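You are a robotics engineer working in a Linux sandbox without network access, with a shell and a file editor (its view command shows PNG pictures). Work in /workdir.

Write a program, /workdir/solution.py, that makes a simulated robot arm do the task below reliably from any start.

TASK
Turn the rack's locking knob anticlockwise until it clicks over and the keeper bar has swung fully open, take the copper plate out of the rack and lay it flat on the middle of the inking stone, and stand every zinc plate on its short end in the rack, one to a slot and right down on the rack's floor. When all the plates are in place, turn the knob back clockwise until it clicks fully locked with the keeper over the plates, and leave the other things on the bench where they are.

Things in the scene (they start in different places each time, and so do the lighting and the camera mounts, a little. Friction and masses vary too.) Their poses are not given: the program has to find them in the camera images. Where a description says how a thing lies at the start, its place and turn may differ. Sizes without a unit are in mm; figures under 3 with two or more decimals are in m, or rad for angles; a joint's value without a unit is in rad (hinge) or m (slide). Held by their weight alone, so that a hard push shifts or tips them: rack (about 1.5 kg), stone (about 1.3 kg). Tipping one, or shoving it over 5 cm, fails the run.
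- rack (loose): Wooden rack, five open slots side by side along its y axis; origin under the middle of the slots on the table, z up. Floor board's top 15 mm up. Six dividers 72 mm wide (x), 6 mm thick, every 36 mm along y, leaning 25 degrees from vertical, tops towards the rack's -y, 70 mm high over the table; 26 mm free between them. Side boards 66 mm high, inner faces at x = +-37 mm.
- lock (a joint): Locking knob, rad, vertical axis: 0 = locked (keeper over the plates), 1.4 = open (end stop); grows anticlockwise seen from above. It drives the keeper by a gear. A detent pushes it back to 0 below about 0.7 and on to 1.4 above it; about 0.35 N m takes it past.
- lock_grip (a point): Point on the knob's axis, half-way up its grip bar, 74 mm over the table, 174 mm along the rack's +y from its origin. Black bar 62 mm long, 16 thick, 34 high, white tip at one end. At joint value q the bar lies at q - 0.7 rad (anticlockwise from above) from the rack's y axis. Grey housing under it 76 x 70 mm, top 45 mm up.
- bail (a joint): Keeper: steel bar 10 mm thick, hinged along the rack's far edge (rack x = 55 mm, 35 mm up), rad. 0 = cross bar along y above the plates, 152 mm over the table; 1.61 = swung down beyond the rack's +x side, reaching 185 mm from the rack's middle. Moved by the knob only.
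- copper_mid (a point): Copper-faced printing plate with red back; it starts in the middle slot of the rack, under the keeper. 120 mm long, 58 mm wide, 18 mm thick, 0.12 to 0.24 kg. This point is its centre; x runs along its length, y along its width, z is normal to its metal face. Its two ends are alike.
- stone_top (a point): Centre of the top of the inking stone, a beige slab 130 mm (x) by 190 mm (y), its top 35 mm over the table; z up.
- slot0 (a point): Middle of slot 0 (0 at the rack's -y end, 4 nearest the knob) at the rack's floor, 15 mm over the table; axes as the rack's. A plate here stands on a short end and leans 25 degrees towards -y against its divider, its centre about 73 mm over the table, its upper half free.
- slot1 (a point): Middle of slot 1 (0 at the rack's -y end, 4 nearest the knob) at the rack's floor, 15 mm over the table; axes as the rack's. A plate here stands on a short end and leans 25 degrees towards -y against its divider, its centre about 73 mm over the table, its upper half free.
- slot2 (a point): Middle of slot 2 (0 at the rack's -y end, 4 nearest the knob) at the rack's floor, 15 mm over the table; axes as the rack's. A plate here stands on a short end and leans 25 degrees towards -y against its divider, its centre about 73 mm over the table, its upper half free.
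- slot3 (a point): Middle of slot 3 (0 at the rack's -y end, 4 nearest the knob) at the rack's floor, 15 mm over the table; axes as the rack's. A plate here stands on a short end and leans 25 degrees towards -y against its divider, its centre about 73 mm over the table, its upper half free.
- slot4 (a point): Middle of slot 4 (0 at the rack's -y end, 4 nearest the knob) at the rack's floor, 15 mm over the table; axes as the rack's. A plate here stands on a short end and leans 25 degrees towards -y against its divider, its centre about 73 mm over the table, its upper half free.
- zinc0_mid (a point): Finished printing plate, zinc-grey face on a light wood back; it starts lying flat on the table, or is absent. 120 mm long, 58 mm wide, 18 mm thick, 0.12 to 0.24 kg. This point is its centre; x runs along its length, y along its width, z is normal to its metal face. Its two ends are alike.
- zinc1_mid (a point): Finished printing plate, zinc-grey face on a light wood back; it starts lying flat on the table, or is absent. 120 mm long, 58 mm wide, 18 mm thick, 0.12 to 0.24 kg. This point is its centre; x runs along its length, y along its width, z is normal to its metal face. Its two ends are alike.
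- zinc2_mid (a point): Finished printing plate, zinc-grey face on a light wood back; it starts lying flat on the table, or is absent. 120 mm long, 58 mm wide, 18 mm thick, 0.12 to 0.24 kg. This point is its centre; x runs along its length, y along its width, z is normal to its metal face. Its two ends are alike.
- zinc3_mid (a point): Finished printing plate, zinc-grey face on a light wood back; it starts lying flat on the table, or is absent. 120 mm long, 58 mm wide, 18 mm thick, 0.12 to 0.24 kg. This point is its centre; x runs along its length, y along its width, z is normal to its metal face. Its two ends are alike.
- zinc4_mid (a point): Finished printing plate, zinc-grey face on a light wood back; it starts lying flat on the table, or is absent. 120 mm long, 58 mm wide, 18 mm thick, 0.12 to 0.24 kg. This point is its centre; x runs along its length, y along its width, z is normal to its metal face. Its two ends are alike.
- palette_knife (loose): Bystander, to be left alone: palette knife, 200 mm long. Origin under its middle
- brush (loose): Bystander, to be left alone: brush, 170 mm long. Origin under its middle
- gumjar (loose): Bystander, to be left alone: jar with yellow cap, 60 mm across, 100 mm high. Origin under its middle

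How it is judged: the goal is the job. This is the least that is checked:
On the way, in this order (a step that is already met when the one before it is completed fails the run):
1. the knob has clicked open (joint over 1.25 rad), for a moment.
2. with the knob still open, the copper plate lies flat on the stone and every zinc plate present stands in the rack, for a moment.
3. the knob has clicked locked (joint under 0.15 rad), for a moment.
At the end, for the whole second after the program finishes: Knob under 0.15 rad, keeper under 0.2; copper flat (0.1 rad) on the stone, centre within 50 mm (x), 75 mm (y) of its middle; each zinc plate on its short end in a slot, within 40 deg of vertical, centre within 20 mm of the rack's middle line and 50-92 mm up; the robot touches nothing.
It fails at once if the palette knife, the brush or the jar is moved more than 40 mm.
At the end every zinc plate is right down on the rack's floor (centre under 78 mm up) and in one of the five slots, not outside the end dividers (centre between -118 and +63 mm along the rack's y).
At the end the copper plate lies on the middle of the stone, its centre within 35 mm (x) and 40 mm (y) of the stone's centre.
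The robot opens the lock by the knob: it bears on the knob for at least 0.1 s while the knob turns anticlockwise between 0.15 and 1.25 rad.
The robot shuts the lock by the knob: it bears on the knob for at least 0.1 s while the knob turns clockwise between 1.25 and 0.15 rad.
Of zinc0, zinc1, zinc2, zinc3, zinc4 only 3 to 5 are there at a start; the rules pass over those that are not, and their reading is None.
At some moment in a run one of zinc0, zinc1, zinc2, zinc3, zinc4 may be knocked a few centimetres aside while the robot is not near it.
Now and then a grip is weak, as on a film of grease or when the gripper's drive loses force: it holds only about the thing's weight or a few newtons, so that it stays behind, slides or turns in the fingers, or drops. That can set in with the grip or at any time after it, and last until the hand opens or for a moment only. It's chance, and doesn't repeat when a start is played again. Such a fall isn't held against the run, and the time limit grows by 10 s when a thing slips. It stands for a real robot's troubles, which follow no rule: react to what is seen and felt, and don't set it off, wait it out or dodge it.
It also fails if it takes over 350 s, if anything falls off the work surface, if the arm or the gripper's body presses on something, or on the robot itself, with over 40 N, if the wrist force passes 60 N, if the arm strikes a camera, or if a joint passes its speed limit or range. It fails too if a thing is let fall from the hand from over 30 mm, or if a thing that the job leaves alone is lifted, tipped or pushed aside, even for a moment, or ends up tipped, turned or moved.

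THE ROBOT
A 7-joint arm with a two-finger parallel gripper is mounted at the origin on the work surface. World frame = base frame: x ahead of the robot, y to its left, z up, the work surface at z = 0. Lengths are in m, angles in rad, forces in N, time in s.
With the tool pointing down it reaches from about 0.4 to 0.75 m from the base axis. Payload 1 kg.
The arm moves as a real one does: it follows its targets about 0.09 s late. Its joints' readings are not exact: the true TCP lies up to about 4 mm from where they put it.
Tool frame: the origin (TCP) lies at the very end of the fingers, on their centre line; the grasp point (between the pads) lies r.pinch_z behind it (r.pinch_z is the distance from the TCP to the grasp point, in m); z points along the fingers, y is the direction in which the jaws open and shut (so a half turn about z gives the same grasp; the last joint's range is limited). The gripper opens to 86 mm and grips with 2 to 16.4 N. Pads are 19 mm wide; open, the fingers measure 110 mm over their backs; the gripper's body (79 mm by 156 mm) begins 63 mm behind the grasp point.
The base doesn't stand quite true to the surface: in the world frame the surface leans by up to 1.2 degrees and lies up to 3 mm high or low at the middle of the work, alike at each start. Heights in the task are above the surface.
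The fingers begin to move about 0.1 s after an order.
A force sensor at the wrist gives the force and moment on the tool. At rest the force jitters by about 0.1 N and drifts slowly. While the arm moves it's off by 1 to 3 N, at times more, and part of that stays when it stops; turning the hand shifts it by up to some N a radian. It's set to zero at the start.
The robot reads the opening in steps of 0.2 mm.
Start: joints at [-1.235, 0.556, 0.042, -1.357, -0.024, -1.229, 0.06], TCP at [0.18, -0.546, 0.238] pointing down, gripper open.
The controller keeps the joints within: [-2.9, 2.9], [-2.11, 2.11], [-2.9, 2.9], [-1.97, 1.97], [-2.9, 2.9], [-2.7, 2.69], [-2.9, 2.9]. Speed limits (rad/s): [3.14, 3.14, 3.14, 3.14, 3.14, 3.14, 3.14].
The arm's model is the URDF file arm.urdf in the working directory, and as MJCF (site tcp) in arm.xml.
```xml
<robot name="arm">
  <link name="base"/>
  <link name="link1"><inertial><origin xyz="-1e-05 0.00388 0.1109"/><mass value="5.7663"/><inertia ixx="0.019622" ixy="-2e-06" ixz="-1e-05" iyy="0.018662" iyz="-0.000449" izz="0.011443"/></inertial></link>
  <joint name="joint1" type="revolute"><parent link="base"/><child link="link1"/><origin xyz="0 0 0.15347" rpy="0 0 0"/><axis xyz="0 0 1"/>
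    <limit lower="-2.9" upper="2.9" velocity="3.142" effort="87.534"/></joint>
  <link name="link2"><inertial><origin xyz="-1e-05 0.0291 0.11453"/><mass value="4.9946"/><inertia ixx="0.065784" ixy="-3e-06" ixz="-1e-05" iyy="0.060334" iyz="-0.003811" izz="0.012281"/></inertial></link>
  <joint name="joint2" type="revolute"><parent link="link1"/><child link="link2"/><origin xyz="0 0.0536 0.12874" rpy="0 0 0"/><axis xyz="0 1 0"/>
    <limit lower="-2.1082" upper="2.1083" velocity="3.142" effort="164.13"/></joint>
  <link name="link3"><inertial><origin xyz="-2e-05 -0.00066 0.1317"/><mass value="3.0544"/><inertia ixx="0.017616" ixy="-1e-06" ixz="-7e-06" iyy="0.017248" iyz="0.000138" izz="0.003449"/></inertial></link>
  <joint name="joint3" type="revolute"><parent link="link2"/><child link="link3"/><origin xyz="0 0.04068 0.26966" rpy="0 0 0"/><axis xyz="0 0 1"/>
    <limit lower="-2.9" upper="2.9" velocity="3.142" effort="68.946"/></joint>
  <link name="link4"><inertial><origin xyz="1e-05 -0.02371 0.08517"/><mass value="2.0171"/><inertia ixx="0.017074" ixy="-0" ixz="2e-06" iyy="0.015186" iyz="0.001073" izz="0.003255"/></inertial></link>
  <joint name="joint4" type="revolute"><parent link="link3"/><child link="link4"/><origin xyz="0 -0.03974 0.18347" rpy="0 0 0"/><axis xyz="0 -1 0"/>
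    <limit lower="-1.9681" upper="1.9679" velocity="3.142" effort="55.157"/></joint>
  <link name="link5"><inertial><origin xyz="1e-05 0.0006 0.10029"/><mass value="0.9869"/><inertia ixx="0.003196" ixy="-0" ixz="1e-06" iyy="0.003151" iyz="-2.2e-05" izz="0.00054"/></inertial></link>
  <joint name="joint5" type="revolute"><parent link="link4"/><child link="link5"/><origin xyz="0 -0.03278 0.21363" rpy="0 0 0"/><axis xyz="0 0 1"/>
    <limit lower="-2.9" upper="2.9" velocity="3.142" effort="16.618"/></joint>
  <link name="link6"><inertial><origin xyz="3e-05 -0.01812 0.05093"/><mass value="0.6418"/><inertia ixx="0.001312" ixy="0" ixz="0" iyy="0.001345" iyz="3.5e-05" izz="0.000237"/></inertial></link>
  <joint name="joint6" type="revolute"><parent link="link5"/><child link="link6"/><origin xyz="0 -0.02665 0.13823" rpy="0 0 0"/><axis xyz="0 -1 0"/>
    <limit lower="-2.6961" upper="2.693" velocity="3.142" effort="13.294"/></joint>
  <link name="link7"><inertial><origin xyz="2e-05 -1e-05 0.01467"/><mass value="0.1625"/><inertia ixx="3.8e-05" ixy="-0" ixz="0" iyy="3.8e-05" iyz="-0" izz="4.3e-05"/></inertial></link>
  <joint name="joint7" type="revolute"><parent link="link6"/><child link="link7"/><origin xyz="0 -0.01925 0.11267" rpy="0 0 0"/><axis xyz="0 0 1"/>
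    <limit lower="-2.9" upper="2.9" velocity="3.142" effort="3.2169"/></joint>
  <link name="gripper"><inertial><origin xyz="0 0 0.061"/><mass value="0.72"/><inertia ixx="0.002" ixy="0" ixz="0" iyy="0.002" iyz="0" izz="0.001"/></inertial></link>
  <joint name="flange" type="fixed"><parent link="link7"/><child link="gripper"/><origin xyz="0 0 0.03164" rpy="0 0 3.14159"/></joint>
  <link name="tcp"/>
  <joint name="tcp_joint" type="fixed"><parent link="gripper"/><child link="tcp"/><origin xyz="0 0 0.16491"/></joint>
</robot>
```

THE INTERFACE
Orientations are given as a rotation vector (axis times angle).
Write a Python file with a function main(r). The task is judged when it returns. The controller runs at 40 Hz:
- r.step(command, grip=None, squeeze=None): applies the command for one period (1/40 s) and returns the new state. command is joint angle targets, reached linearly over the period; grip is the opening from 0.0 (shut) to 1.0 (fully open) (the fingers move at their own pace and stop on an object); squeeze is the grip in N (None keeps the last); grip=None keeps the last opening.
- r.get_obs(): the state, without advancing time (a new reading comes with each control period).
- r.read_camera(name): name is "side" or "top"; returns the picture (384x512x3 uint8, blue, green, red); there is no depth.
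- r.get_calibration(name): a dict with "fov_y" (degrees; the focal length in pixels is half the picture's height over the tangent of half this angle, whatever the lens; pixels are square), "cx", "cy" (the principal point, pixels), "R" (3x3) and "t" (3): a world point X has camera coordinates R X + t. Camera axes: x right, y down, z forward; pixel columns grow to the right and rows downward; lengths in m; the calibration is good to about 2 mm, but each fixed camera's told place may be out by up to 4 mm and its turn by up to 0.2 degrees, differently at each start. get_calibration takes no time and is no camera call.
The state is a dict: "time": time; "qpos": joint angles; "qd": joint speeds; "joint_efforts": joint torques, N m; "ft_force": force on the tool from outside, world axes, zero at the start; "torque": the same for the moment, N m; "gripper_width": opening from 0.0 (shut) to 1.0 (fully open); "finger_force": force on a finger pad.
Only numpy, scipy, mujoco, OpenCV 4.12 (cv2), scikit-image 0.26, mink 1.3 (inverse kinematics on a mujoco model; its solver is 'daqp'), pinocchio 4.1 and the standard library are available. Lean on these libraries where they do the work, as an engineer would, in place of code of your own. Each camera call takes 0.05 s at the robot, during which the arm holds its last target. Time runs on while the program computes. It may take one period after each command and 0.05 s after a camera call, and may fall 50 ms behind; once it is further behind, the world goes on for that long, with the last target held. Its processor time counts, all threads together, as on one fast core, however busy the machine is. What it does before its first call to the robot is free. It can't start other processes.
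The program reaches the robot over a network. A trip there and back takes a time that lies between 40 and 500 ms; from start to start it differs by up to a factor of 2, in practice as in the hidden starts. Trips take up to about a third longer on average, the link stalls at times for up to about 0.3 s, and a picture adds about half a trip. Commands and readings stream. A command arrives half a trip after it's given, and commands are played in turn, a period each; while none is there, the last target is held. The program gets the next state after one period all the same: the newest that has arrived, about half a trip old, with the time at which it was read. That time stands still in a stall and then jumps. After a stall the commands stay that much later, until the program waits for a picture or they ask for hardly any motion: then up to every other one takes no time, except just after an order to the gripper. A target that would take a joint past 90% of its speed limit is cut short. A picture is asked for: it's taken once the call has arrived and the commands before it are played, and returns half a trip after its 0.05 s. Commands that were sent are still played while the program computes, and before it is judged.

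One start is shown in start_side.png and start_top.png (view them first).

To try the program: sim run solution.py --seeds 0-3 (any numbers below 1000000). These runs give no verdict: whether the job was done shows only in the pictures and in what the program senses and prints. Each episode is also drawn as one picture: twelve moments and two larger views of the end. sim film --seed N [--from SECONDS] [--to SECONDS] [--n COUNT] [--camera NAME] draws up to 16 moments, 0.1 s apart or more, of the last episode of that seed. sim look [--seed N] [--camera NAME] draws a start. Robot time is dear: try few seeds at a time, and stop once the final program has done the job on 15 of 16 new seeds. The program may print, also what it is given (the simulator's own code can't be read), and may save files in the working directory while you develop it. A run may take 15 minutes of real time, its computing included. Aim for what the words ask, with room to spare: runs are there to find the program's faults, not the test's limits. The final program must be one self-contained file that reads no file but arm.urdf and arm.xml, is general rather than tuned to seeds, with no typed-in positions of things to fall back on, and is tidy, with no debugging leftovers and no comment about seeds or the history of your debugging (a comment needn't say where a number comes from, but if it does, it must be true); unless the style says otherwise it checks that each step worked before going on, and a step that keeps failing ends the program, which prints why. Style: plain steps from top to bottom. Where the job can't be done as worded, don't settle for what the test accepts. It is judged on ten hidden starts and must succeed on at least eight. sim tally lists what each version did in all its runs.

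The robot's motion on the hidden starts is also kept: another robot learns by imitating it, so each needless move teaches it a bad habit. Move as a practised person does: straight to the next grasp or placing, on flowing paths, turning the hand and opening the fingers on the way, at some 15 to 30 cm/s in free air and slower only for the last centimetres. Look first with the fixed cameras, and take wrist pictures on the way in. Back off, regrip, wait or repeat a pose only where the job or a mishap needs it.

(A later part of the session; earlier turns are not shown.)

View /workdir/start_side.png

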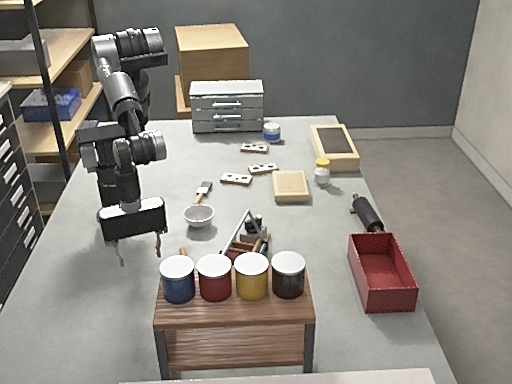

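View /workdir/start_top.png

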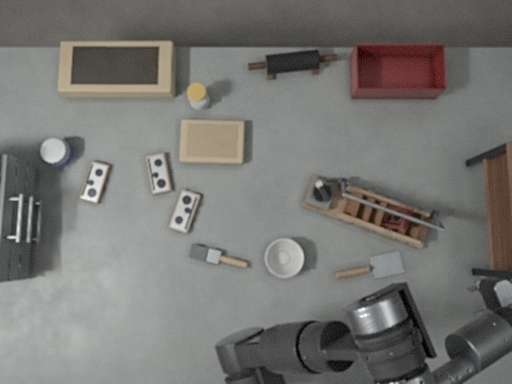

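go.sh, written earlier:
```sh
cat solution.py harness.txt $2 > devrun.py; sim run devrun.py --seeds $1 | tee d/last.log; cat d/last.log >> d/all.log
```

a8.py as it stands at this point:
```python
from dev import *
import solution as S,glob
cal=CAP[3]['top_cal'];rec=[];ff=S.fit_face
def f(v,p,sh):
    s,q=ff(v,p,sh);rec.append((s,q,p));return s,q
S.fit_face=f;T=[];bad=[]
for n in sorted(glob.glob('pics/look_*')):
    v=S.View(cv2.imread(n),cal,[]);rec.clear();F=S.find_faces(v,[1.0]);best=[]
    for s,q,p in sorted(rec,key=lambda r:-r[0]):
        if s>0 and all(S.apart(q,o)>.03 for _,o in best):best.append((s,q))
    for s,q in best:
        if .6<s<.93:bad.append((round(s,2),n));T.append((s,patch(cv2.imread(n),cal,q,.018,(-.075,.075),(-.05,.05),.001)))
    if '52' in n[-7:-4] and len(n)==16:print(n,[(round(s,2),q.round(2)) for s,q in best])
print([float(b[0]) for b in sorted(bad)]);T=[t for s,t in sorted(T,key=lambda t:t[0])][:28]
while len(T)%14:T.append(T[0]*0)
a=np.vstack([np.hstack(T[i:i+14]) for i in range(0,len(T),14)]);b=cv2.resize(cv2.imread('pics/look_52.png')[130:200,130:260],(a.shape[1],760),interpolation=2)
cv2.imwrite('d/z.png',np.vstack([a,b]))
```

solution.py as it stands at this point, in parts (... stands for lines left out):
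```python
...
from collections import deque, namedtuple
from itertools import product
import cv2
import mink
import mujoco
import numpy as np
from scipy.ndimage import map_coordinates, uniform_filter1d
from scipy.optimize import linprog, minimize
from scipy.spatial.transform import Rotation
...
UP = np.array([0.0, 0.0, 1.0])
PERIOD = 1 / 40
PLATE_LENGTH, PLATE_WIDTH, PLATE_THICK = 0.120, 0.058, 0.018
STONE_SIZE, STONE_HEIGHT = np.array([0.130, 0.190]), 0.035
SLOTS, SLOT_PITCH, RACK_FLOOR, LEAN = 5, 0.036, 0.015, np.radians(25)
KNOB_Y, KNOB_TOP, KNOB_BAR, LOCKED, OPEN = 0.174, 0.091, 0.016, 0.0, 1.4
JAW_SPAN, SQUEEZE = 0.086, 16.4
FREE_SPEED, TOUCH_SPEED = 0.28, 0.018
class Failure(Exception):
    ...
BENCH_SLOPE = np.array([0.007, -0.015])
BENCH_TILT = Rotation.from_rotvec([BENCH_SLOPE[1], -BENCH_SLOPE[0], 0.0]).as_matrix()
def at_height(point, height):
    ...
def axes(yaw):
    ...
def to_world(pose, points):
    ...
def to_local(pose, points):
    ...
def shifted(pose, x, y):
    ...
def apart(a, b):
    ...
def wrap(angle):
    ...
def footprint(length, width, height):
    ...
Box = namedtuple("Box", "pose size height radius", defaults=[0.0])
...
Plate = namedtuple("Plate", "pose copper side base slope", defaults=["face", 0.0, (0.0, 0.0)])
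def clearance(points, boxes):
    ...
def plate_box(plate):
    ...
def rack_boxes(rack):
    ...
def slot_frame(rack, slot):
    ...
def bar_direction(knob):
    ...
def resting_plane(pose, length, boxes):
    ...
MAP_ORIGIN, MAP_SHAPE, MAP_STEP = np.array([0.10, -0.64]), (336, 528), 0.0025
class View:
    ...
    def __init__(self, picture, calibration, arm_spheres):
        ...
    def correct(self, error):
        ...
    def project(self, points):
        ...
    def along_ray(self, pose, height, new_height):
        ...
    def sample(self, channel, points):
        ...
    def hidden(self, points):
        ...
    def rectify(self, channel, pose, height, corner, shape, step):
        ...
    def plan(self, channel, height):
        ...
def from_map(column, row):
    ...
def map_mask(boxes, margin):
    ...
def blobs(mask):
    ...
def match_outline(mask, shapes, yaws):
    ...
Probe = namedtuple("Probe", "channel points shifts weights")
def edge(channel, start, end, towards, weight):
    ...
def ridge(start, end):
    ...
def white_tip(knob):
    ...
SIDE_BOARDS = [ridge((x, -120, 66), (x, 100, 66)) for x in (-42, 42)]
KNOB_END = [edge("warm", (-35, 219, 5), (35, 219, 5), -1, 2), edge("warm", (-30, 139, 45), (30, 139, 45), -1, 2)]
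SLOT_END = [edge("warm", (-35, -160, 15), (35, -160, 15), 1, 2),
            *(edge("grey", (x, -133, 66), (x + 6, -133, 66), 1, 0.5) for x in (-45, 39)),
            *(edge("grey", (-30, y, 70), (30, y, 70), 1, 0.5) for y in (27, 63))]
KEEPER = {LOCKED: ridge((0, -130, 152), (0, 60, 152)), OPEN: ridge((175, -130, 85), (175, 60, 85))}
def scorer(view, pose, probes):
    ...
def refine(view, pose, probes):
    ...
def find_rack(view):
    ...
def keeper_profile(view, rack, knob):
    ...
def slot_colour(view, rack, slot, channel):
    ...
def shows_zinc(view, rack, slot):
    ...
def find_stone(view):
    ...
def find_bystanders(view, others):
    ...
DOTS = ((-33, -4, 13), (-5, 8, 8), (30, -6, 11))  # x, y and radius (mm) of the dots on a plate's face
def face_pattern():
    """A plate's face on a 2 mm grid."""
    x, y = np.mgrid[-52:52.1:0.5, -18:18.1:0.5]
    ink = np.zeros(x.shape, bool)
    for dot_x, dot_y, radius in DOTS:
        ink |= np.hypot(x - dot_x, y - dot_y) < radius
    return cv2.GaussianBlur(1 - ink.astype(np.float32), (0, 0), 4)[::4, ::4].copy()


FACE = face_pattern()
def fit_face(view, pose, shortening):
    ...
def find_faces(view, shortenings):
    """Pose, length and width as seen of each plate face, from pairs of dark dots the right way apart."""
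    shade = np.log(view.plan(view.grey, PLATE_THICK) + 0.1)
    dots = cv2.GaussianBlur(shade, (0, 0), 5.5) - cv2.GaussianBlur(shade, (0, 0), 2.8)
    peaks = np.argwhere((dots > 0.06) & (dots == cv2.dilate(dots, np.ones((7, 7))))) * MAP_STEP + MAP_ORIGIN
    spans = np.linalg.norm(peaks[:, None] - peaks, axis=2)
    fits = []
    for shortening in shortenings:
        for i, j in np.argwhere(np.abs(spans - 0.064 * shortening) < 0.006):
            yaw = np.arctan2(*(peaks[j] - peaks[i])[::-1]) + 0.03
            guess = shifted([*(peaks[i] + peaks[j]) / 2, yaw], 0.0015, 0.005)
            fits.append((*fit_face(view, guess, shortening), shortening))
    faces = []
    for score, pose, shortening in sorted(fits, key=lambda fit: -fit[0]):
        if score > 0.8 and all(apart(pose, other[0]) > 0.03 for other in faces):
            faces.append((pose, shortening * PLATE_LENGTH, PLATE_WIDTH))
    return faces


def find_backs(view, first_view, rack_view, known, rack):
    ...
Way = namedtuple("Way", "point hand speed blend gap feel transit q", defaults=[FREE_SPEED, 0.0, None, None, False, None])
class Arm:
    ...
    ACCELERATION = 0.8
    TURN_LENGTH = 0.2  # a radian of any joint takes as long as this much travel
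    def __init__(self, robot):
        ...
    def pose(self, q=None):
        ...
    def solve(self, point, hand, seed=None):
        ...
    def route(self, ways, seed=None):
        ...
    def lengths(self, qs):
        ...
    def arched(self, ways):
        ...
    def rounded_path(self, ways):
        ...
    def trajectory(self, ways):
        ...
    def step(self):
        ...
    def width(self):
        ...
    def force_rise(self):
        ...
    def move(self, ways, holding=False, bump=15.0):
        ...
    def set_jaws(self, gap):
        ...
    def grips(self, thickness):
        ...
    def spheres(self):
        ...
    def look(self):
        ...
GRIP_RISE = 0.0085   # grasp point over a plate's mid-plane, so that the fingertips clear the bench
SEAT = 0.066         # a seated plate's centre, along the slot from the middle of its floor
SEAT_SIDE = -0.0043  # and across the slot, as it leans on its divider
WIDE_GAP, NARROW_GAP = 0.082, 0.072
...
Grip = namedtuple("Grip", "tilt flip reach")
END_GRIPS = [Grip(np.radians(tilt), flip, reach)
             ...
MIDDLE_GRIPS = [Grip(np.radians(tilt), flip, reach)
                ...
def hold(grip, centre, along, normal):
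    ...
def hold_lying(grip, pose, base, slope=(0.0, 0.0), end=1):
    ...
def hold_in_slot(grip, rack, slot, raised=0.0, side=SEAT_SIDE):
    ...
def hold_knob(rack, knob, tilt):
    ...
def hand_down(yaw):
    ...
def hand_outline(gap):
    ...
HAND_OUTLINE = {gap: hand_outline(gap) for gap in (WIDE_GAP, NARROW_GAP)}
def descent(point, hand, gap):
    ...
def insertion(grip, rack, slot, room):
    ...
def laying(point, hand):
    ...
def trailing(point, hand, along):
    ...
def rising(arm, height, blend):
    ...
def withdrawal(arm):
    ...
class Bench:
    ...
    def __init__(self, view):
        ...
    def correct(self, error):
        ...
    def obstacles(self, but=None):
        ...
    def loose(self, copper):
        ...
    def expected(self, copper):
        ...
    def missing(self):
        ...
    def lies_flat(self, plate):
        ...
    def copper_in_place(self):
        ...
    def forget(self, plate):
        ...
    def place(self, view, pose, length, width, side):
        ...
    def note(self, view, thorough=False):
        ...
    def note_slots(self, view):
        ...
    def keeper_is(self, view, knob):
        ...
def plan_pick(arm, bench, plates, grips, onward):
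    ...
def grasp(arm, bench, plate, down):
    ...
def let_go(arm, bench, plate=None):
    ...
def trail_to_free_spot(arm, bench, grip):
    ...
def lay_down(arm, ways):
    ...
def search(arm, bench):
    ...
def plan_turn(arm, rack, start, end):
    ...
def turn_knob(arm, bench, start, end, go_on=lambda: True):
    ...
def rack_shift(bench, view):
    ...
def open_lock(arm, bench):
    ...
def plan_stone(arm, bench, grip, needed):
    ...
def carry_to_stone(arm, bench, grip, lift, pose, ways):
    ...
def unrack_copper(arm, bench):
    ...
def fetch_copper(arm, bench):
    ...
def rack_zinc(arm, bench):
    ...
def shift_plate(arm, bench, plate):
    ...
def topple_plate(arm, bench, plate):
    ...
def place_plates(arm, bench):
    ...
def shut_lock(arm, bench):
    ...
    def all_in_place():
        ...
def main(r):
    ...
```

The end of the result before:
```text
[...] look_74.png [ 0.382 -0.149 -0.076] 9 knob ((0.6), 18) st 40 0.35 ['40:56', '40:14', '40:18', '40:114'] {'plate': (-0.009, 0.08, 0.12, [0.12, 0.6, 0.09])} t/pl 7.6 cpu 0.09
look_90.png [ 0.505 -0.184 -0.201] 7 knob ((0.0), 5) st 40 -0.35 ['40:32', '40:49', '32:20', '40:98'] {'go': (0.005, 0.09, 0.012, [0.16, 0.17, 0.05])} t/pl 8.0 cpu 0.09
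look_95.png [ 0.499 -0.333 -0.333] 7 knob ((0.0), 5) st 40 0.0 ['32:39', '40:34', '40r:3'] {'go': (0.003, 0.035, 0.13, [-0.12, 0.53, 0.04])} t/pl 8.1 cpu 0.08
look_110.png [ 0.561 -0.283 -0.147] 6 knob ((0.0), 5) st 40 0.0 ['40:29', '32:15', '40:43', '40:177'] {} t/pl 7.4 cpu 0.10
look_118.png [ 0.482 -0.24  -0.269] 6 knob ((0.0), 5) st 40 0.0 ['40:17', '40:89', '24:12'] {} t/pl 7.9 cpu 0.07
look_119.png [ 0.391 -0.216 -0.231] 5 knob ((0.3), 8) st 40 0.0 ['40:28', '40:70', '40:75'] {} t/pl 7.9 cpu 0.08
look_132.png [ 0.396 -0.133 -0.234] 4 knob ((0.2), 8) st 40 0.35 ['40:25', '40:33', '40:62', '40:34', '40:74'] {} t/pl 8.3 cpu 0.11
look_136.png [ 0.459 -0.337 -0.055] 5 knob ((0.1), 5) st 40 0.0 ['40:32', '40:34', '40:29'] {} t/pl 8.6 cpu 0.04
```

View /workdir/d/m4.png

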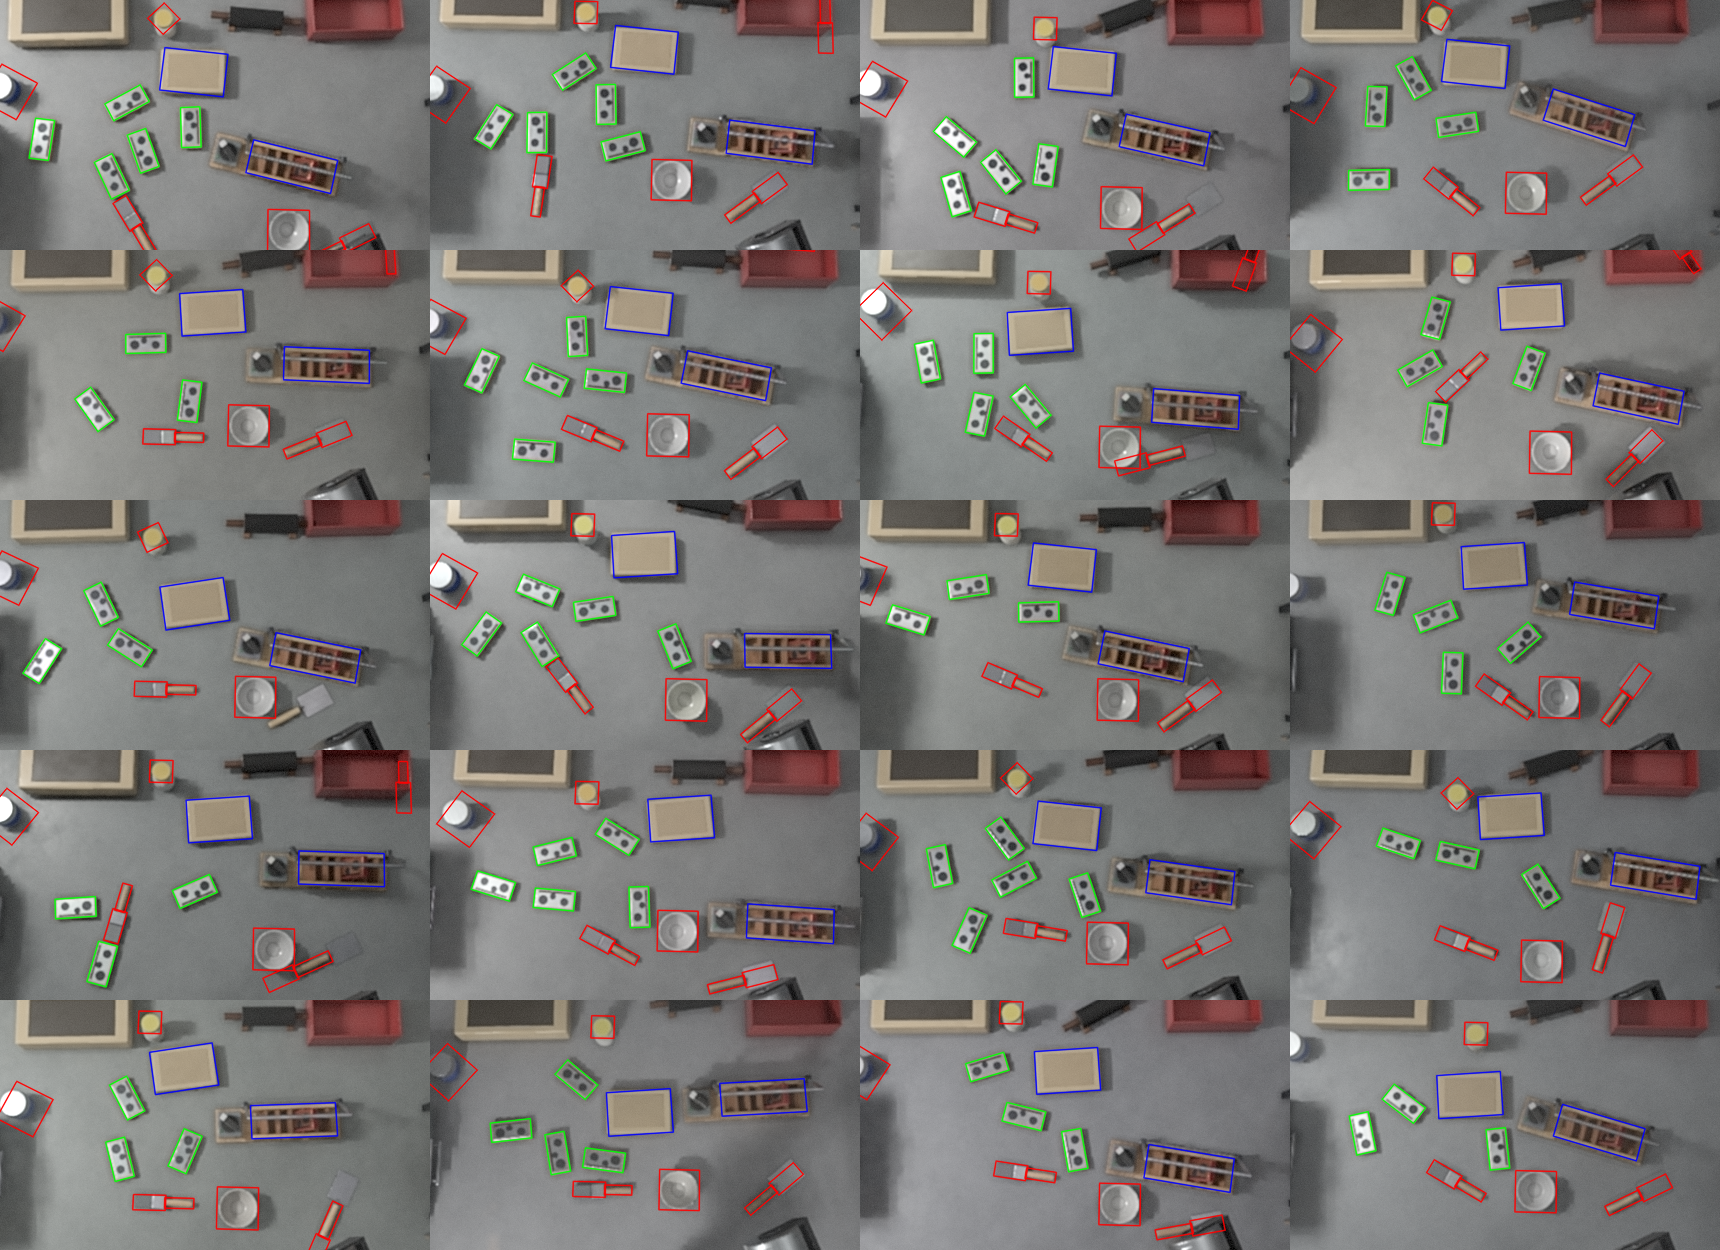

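```bash
cd /workdir; python - <<'E'
exec(open('ed.py').read())
rep("np.mgrid[-52:52.1:0.5, -18:18.1:0.5]","np.mgrid[-52:52.1:0.5, -16:16.1:0.5]")
rep("if score > 0.8 and","if score > 0.8 and")
save()
s=open('a8.py').read().replace("print([float(b[0]) for b in sorted(bad)])","print(np.histogram([b[0] for b in bad],np.arange(.6,.95,.03)))");open('a8.py','w').write(s)
E
python a8.py|tail -3; bash go.sh 1,3,6,9 | sed 's/np.float64//g'
```

```text
pics/look_52.png [(np.float32(0.98), array([0.4 , 0.09, 0.62])), (np.float32(0.97), array([0.37, 0.36, 1.52])), (np.float32(0.97), array([0.56, 0.29, 0.82])), (np.float32(0.96), array([0.26, 0.36, 1.51])), (np.float32(0.96), array([ 0.57,  0.12, -0.52])), (np.float32(0.72), array([ 0.41, -0.22,  2.32])), (np.float32(0.62), array([ 0.4 , -0.26,  2.34])), (np.float32(0.51), array([ 0.39, -0.39, -2.35]))]
(array([54, 31, 57, 26, 14,  0,  0,  0,  0,  0,  0]), array([0.6 , 0.63, 0.66, 0.69, 0.72, 0.75, 0.78, 0.81, 0.84, 0.87, 0.9 ,
       0.93]))
seed 1: ran (154.0 s, 4.69 s of it while the program computed)
  peaks (forces smoothed over 0.04 s; joint_speed as a share of its limit): {'wrist_N': 33.54, 'joint_speed': 0.59}
  printed:
    key 233629
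    0.0 start [ 0.4369 -0.3207  0.0103] [0.5863 0.1662 0.0873] 3
    6.1 opened [-1.7208  2.3642  0.    ]
    8.6   unrack_copper done to end 0.0 
    13.2   carry_to_stone touch to end 20.0 
    13.3 pick P([ 0.45   0.272 -1.841] Zn face 0.000 [0. 0.]) 40 1 0.023 0.082 room 0.019
    16.3   note P([0.585 0.17  1.666] Cu face 0.035 [-0. -0.]) n 4 filled {} missing False cu None rack [-0.0007 -0.0006 -0.0059]
    22.8   rack_zinc touch to end 12.4 
    22.9 pick P([ 0.288  0.364 -1.051] Zn face 0.000 [0. 0.]) 40 1 0.023 0.082 room 0.032
    34.9   rack_zinc touch to end 9.0 
    35.1 pick P([ 0.469  0.013 -0.191] Zn face 0.000 [0. 0.]) 32 1 0.023 0.082 room 0.011
    42.9   rack_zinc touch to end 63.1 
    A zinc plate caught on a divider.
    43.5   rack_zinc bump to end 61.6 
    A zinc plate would not go into its slot.
    44.2   rack_zinc done to end 0.0 
    49.0   lay_down touch to end 15.9 
    49.8   search bump to end 556.6 
    49.8   note n 1 filled {0: 'face', 1: 'face'} missing True cu None rack [0. 0. 0.]
    53.2   search done to end 0.0 
    53.2   note P([ 0.689 -0.065 -1.566] Zn face 0.000 [0. 0.]) n 2 filled {0: 'face', 1: 'face'} missing False cu None rack [0. 0. 0.]
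    53.2 pick P([ 0.689 -0.065 -1.566] Zn face 0.000 [0. 0.]) 40 1 0.023 0.082 room 0.011
    61.3   rack_zinc touch to end 63.4 
    A zinc plate caught on a divider.
    61.9   rack_zinc bump to end 63.7 
    A zinc plate would not go into its slot.
    62.6   rack_zinc done to end 0.0 
    67.4   lay_down touch to end 16.1 
    68.2   search bump to end 556.7 
    68.2   note n 1 filled {0: 'face', 1: 'face'} missing True cu None rack [0. 0. 0.]
    71.7   search done to end 0.0 
    71.7   note P([ 0.689 -0.067 -1.565] Zn face 0.000 [0. 0.]) n 2 filled {0: 'face', 1: 'face'} missing False cu None rack [0. 0. 0.]
    71.7 pick P([ 0.689 -0.067 -1.565] Zn face 0.000 [0. 0.]) 32 1 0.023 0.082 room 0.019
    79.8   rack_zinc touch to end 64.6 
    A zinc plate caught on a divider.
    80.3   rack_zinc bump to end 65.1 
    A zinc plate would not go into its slot.
    81.1   rack_zinc done to end 0.0 
    85.8   lay_down touch to end 15.4 
    88.8   search done to end 0.0 
    88.8   note P([ 0.689 -0.066 -1.564] Zn face 0.000 [0. 0.]) n 2 filled {0: 'face', 1: 'face'} missing False cu None rack [0. 0. 0.]
    88.8 pick P([ 0.689 -0.066 -1.564] Zn face 0.000 [0. 0.]) 32 1 0.023 0.082 room 0.020
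    96.9   rack_zinc touch to end 64.3 
    A zinc plate caught on a divider.
    97.5   rack_zinc bump to end 64.2 
    A zinc plate would not go into its slot.
    98.2   rack_zinc done to end 0.0 
    103.0   lay_down touch to end 15.4 
    103.8   search bump to end 557.4 
    103.8   note n 1 filled {0: 'face', 1: 'face'} missing True cu None rack [0. 0. 0.]
    107.3   search done to end 0.0 
    107.3   note P([ 0.689 -0.065 -1.565] Zn face 0.000 [0. 0.]) n 2 filled {0: 'face', 1: 'face'} missing False cu None rack [0. 0. 0.]
    107.3 pick P([ 0.689 -0.065 -1.565] Zn face 0.000 [0. 0.]) 32 1 0.023 0.082 room 0.020
    115.5   rack_zinc touch to end 64.4 
    A zinc plate caught on a divider.
    116.1   rack_zinc bump to end 64.6 
    A zinc plate would not go into its slot.
    116.8   rack_zinc done to end 0.0 
    121.6   lay_down touch to end 15.7 
    122.4   search bump to end 556.9 
    122.4   note n 1 filled {0: 'face', 1: 'face'} missing True cu None rack [0. 0. 0.]
    125.9   search done to end 0.0 
    125.9   note P([ 0.689 -0.067 -1.565] Zn face 0.000 [0. 0.]) n 2 filled {0: 'face', 1: 'face'} missing False cu None rack [0. 0. 0.]
    125.9 pick P([ 0.689 -0.067 -1.565] Zn face 0.000 [0. 0.]) 32 1 0.023 0.082 room 0.019
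    134.4   rack_zinc touch to end 64.1 
    A zinc plate caught on a divider.
    135.0   rack_zinc bump to end 51.1 
    A zinc plate would not go into its slot.
    135.8   rack_zinc done to end 0.0 
    140.7   lay_down touch to end 16.9 
    141.5   search bump to end 559.5 
    141.5   note n 1 filled {0: 'face', 1: 'face'} missing True cu None rack [0. 0. 0.]
    145.1   search done to end 0.0 
    145.1   note P([ 0.689 -0.076 -1.566] Zn face 0.000 [0. 0.]) n 2 filled {0: 'face', 1: 'face', 2: 'face'} missing False cu None rack [0. 0. 0.]
    152.5   main done to end 0.0 
    Done: the copper plate is on the stone and 3 zinc plates are locked in the rack.
seed 3: ran (62.24 s, 1.56 s of it while the program computed)
  peaks (forces smoothed over 0.04 s; joint_speed as a share of its limit): {'wrist_N': 22.33, 'joint_speed': 0.41}
  printed:
    key 148967
    0.0 start [ 0.4274 -0.3297 -0.1134] [ 0.6762 -0.0637  0.0873] 3
    6.2 opened [-0.0476 -3.0125 -0.    ]
    8.7   unrack_copper done to end 0.0 
    13.3   carry_to_stone touch to end 14.0 
    13.4   note P([ 0.677 -0.056  1.672] Cu face 0.035 [-0. -0.]) n 4 filled {} missing False cu None rack [0. 0. 0.]
    13.4 pick P([ 0.447  0.4   -1.365] Zn face 0.000 [0. 0.]) 40 1 0.023 0.082 room 0.045
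    17.7   note n 4 filled {} missing False cu None rack [ 0.0002  0.0019 -0.006 ]
    24.5   rack_zinc touch to end 15.2 
    24.6 pick P([0.643 0.299 2.186] Zn face 0.000 [0. 0.]) 40 1 0.023 0.082 room 0.036
    36.4   rack_zinc touch to end 13.1 
    36.5   note P([ 0.469  0.071 -1.281] Zn face 0.000 [0. 0.]) n 2 filled {0: 'face', 1: 'face'} missing False cu None rack [0. 0. 0.]
    36.5 pick P([ 0.469  0.071 -1.281] Zn face 0.000 [0. 0.]) 40 1 0.023 0.082 room 0.038
    41.8   rack_zinc slip to end 367.7 falter
    A zinc plate slipped.
    45.3   lay_down touch to end 16.9 falter
    46.1   search bump to end 448.9 
    46.1   note P([ 0.481  0.06  -1.559] Zn face 0.000 [0. 0.]) n 2 filled {0: 'face', 1: 'face'} missing False cu None rack [0. 0. 0.]
    46.1 pick P([ 0.481  0.06  -1.559] Zn face 0.000 [0. 0.]) 40 1 0.023 0.082 room 0.042
    54.2   rack_zinc touch to end 14.2 
    60.7   main done to end 0.0 
    Done: the copper plate is on the stone and 3 zinc plates are locked in the rack.
seed 6: ran (78.75 s, 1.61 s of it while the program computed)
  peaks (forces smoothed over 0.04 s; joint_speed as a share of its limit): {'wrist_N': 17.43, 'joint_speed': 0.45}
  printed:
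    key 092064
    0.0 start [ 0.5516 -0.2645  0.0494] [0.6912 0.0363 0.0873] 5
    6.5 opened [-0.5538  1.3128  0.    ]
    9.1   unrack_copper done to end 0.0 
    13.6   carry_to_stone touch to end 12.9 
    13.7 pick P([0.447 0.454 0.874] Zn face 0.000 [0. 0.]) 40 1 0.023 0.082 room 0.040
    26.3   rack_zinc touch to end 20.2 
    26.4   note P([0.507 0.347 0.497] Zn face 0.000 [0. 0.]) n 5 filled {0: 'face'} missing False cu None rack [0. 0. 0.]
    26.4 pick P([ 0.442  0.146 -0.73 ] Zn face 0.000 [0. 0.]) 40 1 0.023 0.082 room 0.041
    36.3   rack_zinc touch to end 15.4 
    36.5 pick P([0.638 0.208 0.478] Zn face 0.000 [0. 0.]) 32 1 0.023 0.082 room 0.014
    46.4   rack_zinc touch to end 19.8 
    46.5 pick P([0.316 0.277 0.432] Zn face 0.000 [0. 0.]) 40 1 0.023 0.082 room 0.014
    57.5   rack_zinc touch to end 10.6 
    57.7 pick P([0.507 0.347 0.498] Zn face 0.000 [0. 0.]) 24 1 0.023 0.082 room 0.109
    70.3   rack_zinc touch to end 20.9 
    77.2   main done to end 0.0 
    Done: the copper plate is on the stone and 5 zinc plates are locked in the rack.
seed 9: ran (81.23 s, 1.96 s of it while the program computed)
  peaks (forces smoothed over 0.04 s; joint_speed as a share of its limit): {'wrist_N': 15.42, 'joint_speed': 0.55}
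  printed:
    key 196405
    0.0 start [ 0.4073 -0.3098 -0.0383] [ 0.6862 -0.0288 -0.1745] 4
    6.3 opened [ 3.5096 -1.7364  0.    ]
    8.8   unrack_copper done to end 0.0 
    13.0   carry_to_stone touch to end 16.7 
    13.2   note P([ 0.685 -0.021  1.375] Cu face 0.035 [-0. -0.]) n 5 filled {} missing False cu None rack [0. 0. 0.]
    13.2 pick P([0.436 0.233 2.506] Zn face 0.000 [0. 0.]) 40 1 0.023 0.082 room 0.058
    22.7   rack_zinc touch to end 14.0 
    22.8 pick P([ 0.512 -0.021 -1.947] Zn face 0.000 [0. 0.]) 32 1 0.023 0.082 room 0.014
    31.5   rack_zinc touch to end 11.0 
    31.6 pick P([0.467 0.363 2.737] Zn face 0.000 [0. 0.]) 40 1 0.023 0.082 room 0.085
    36.5   note P([ 0.619  0.183 -0.029] Zn face 0.000 [0. 0.]) n 3 filled {0: 'face', 1: 'face'} missing False cu None rack [ 0.0002 -0.      0.0072]
    43.1   rack_zinc touch to end 14.0 
    43.2 pick P([ 0.619  0.183 -0.029] Zn face 0.000 [0. 0.]) 40 1 0.023 0.082 room 0.063
    49.7   rack_zinc lost to end 523.4 falter
    A zinc plate slipped.
    52.9   search done to end 0.0 
    52.9   note P([ 0.615  0.191 -0.024] Zn face 0.000 [0. 0.]) n 2 filled {0: 'face', 1: 'face', 2: 'face'} missing False cu None rack [0. 0. 0.]
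    52.9 pick P([ 0.615  0.191 -0.024] Zn face 0.000 [0. 0.]) 40 1 0.023 0.082 room 0.072
    58.9   rack_zinc lost to end 529.1 falter
    A zinc plate slipped.
    62.1   search done to end 0.0 
    62.1   note P([ 0.614  0.197 -0.028] Zn face 0.000 [0. 0.]) n 2 filled {0: 'face', 1: 'face', 2: 'face'} missing False cu None rack [0. 0. 0.]
    62.1 pick P([ 0.614  0.197 -0.028] Zn face 0.000 [0. 0.]) 40 1 0.023 0.082 room 0.078
    73.4   rack_zinc touch to end 16.2 
    79.8   main done to end 0.0 
    Done: the copper plate is on the stone and 4 zinc plates are locked in the rack.
seed 1 drawn, picture: /workdir/pics/film_25_1.png
seed 3 drawn, picture: /workdir/pics/film_25_3.png
seed 6 drawn, picture: /workdir/pics/film_25_6.png
seed 9 drawn, picture: /workdir/pics/film_25_9.png
4 run
```

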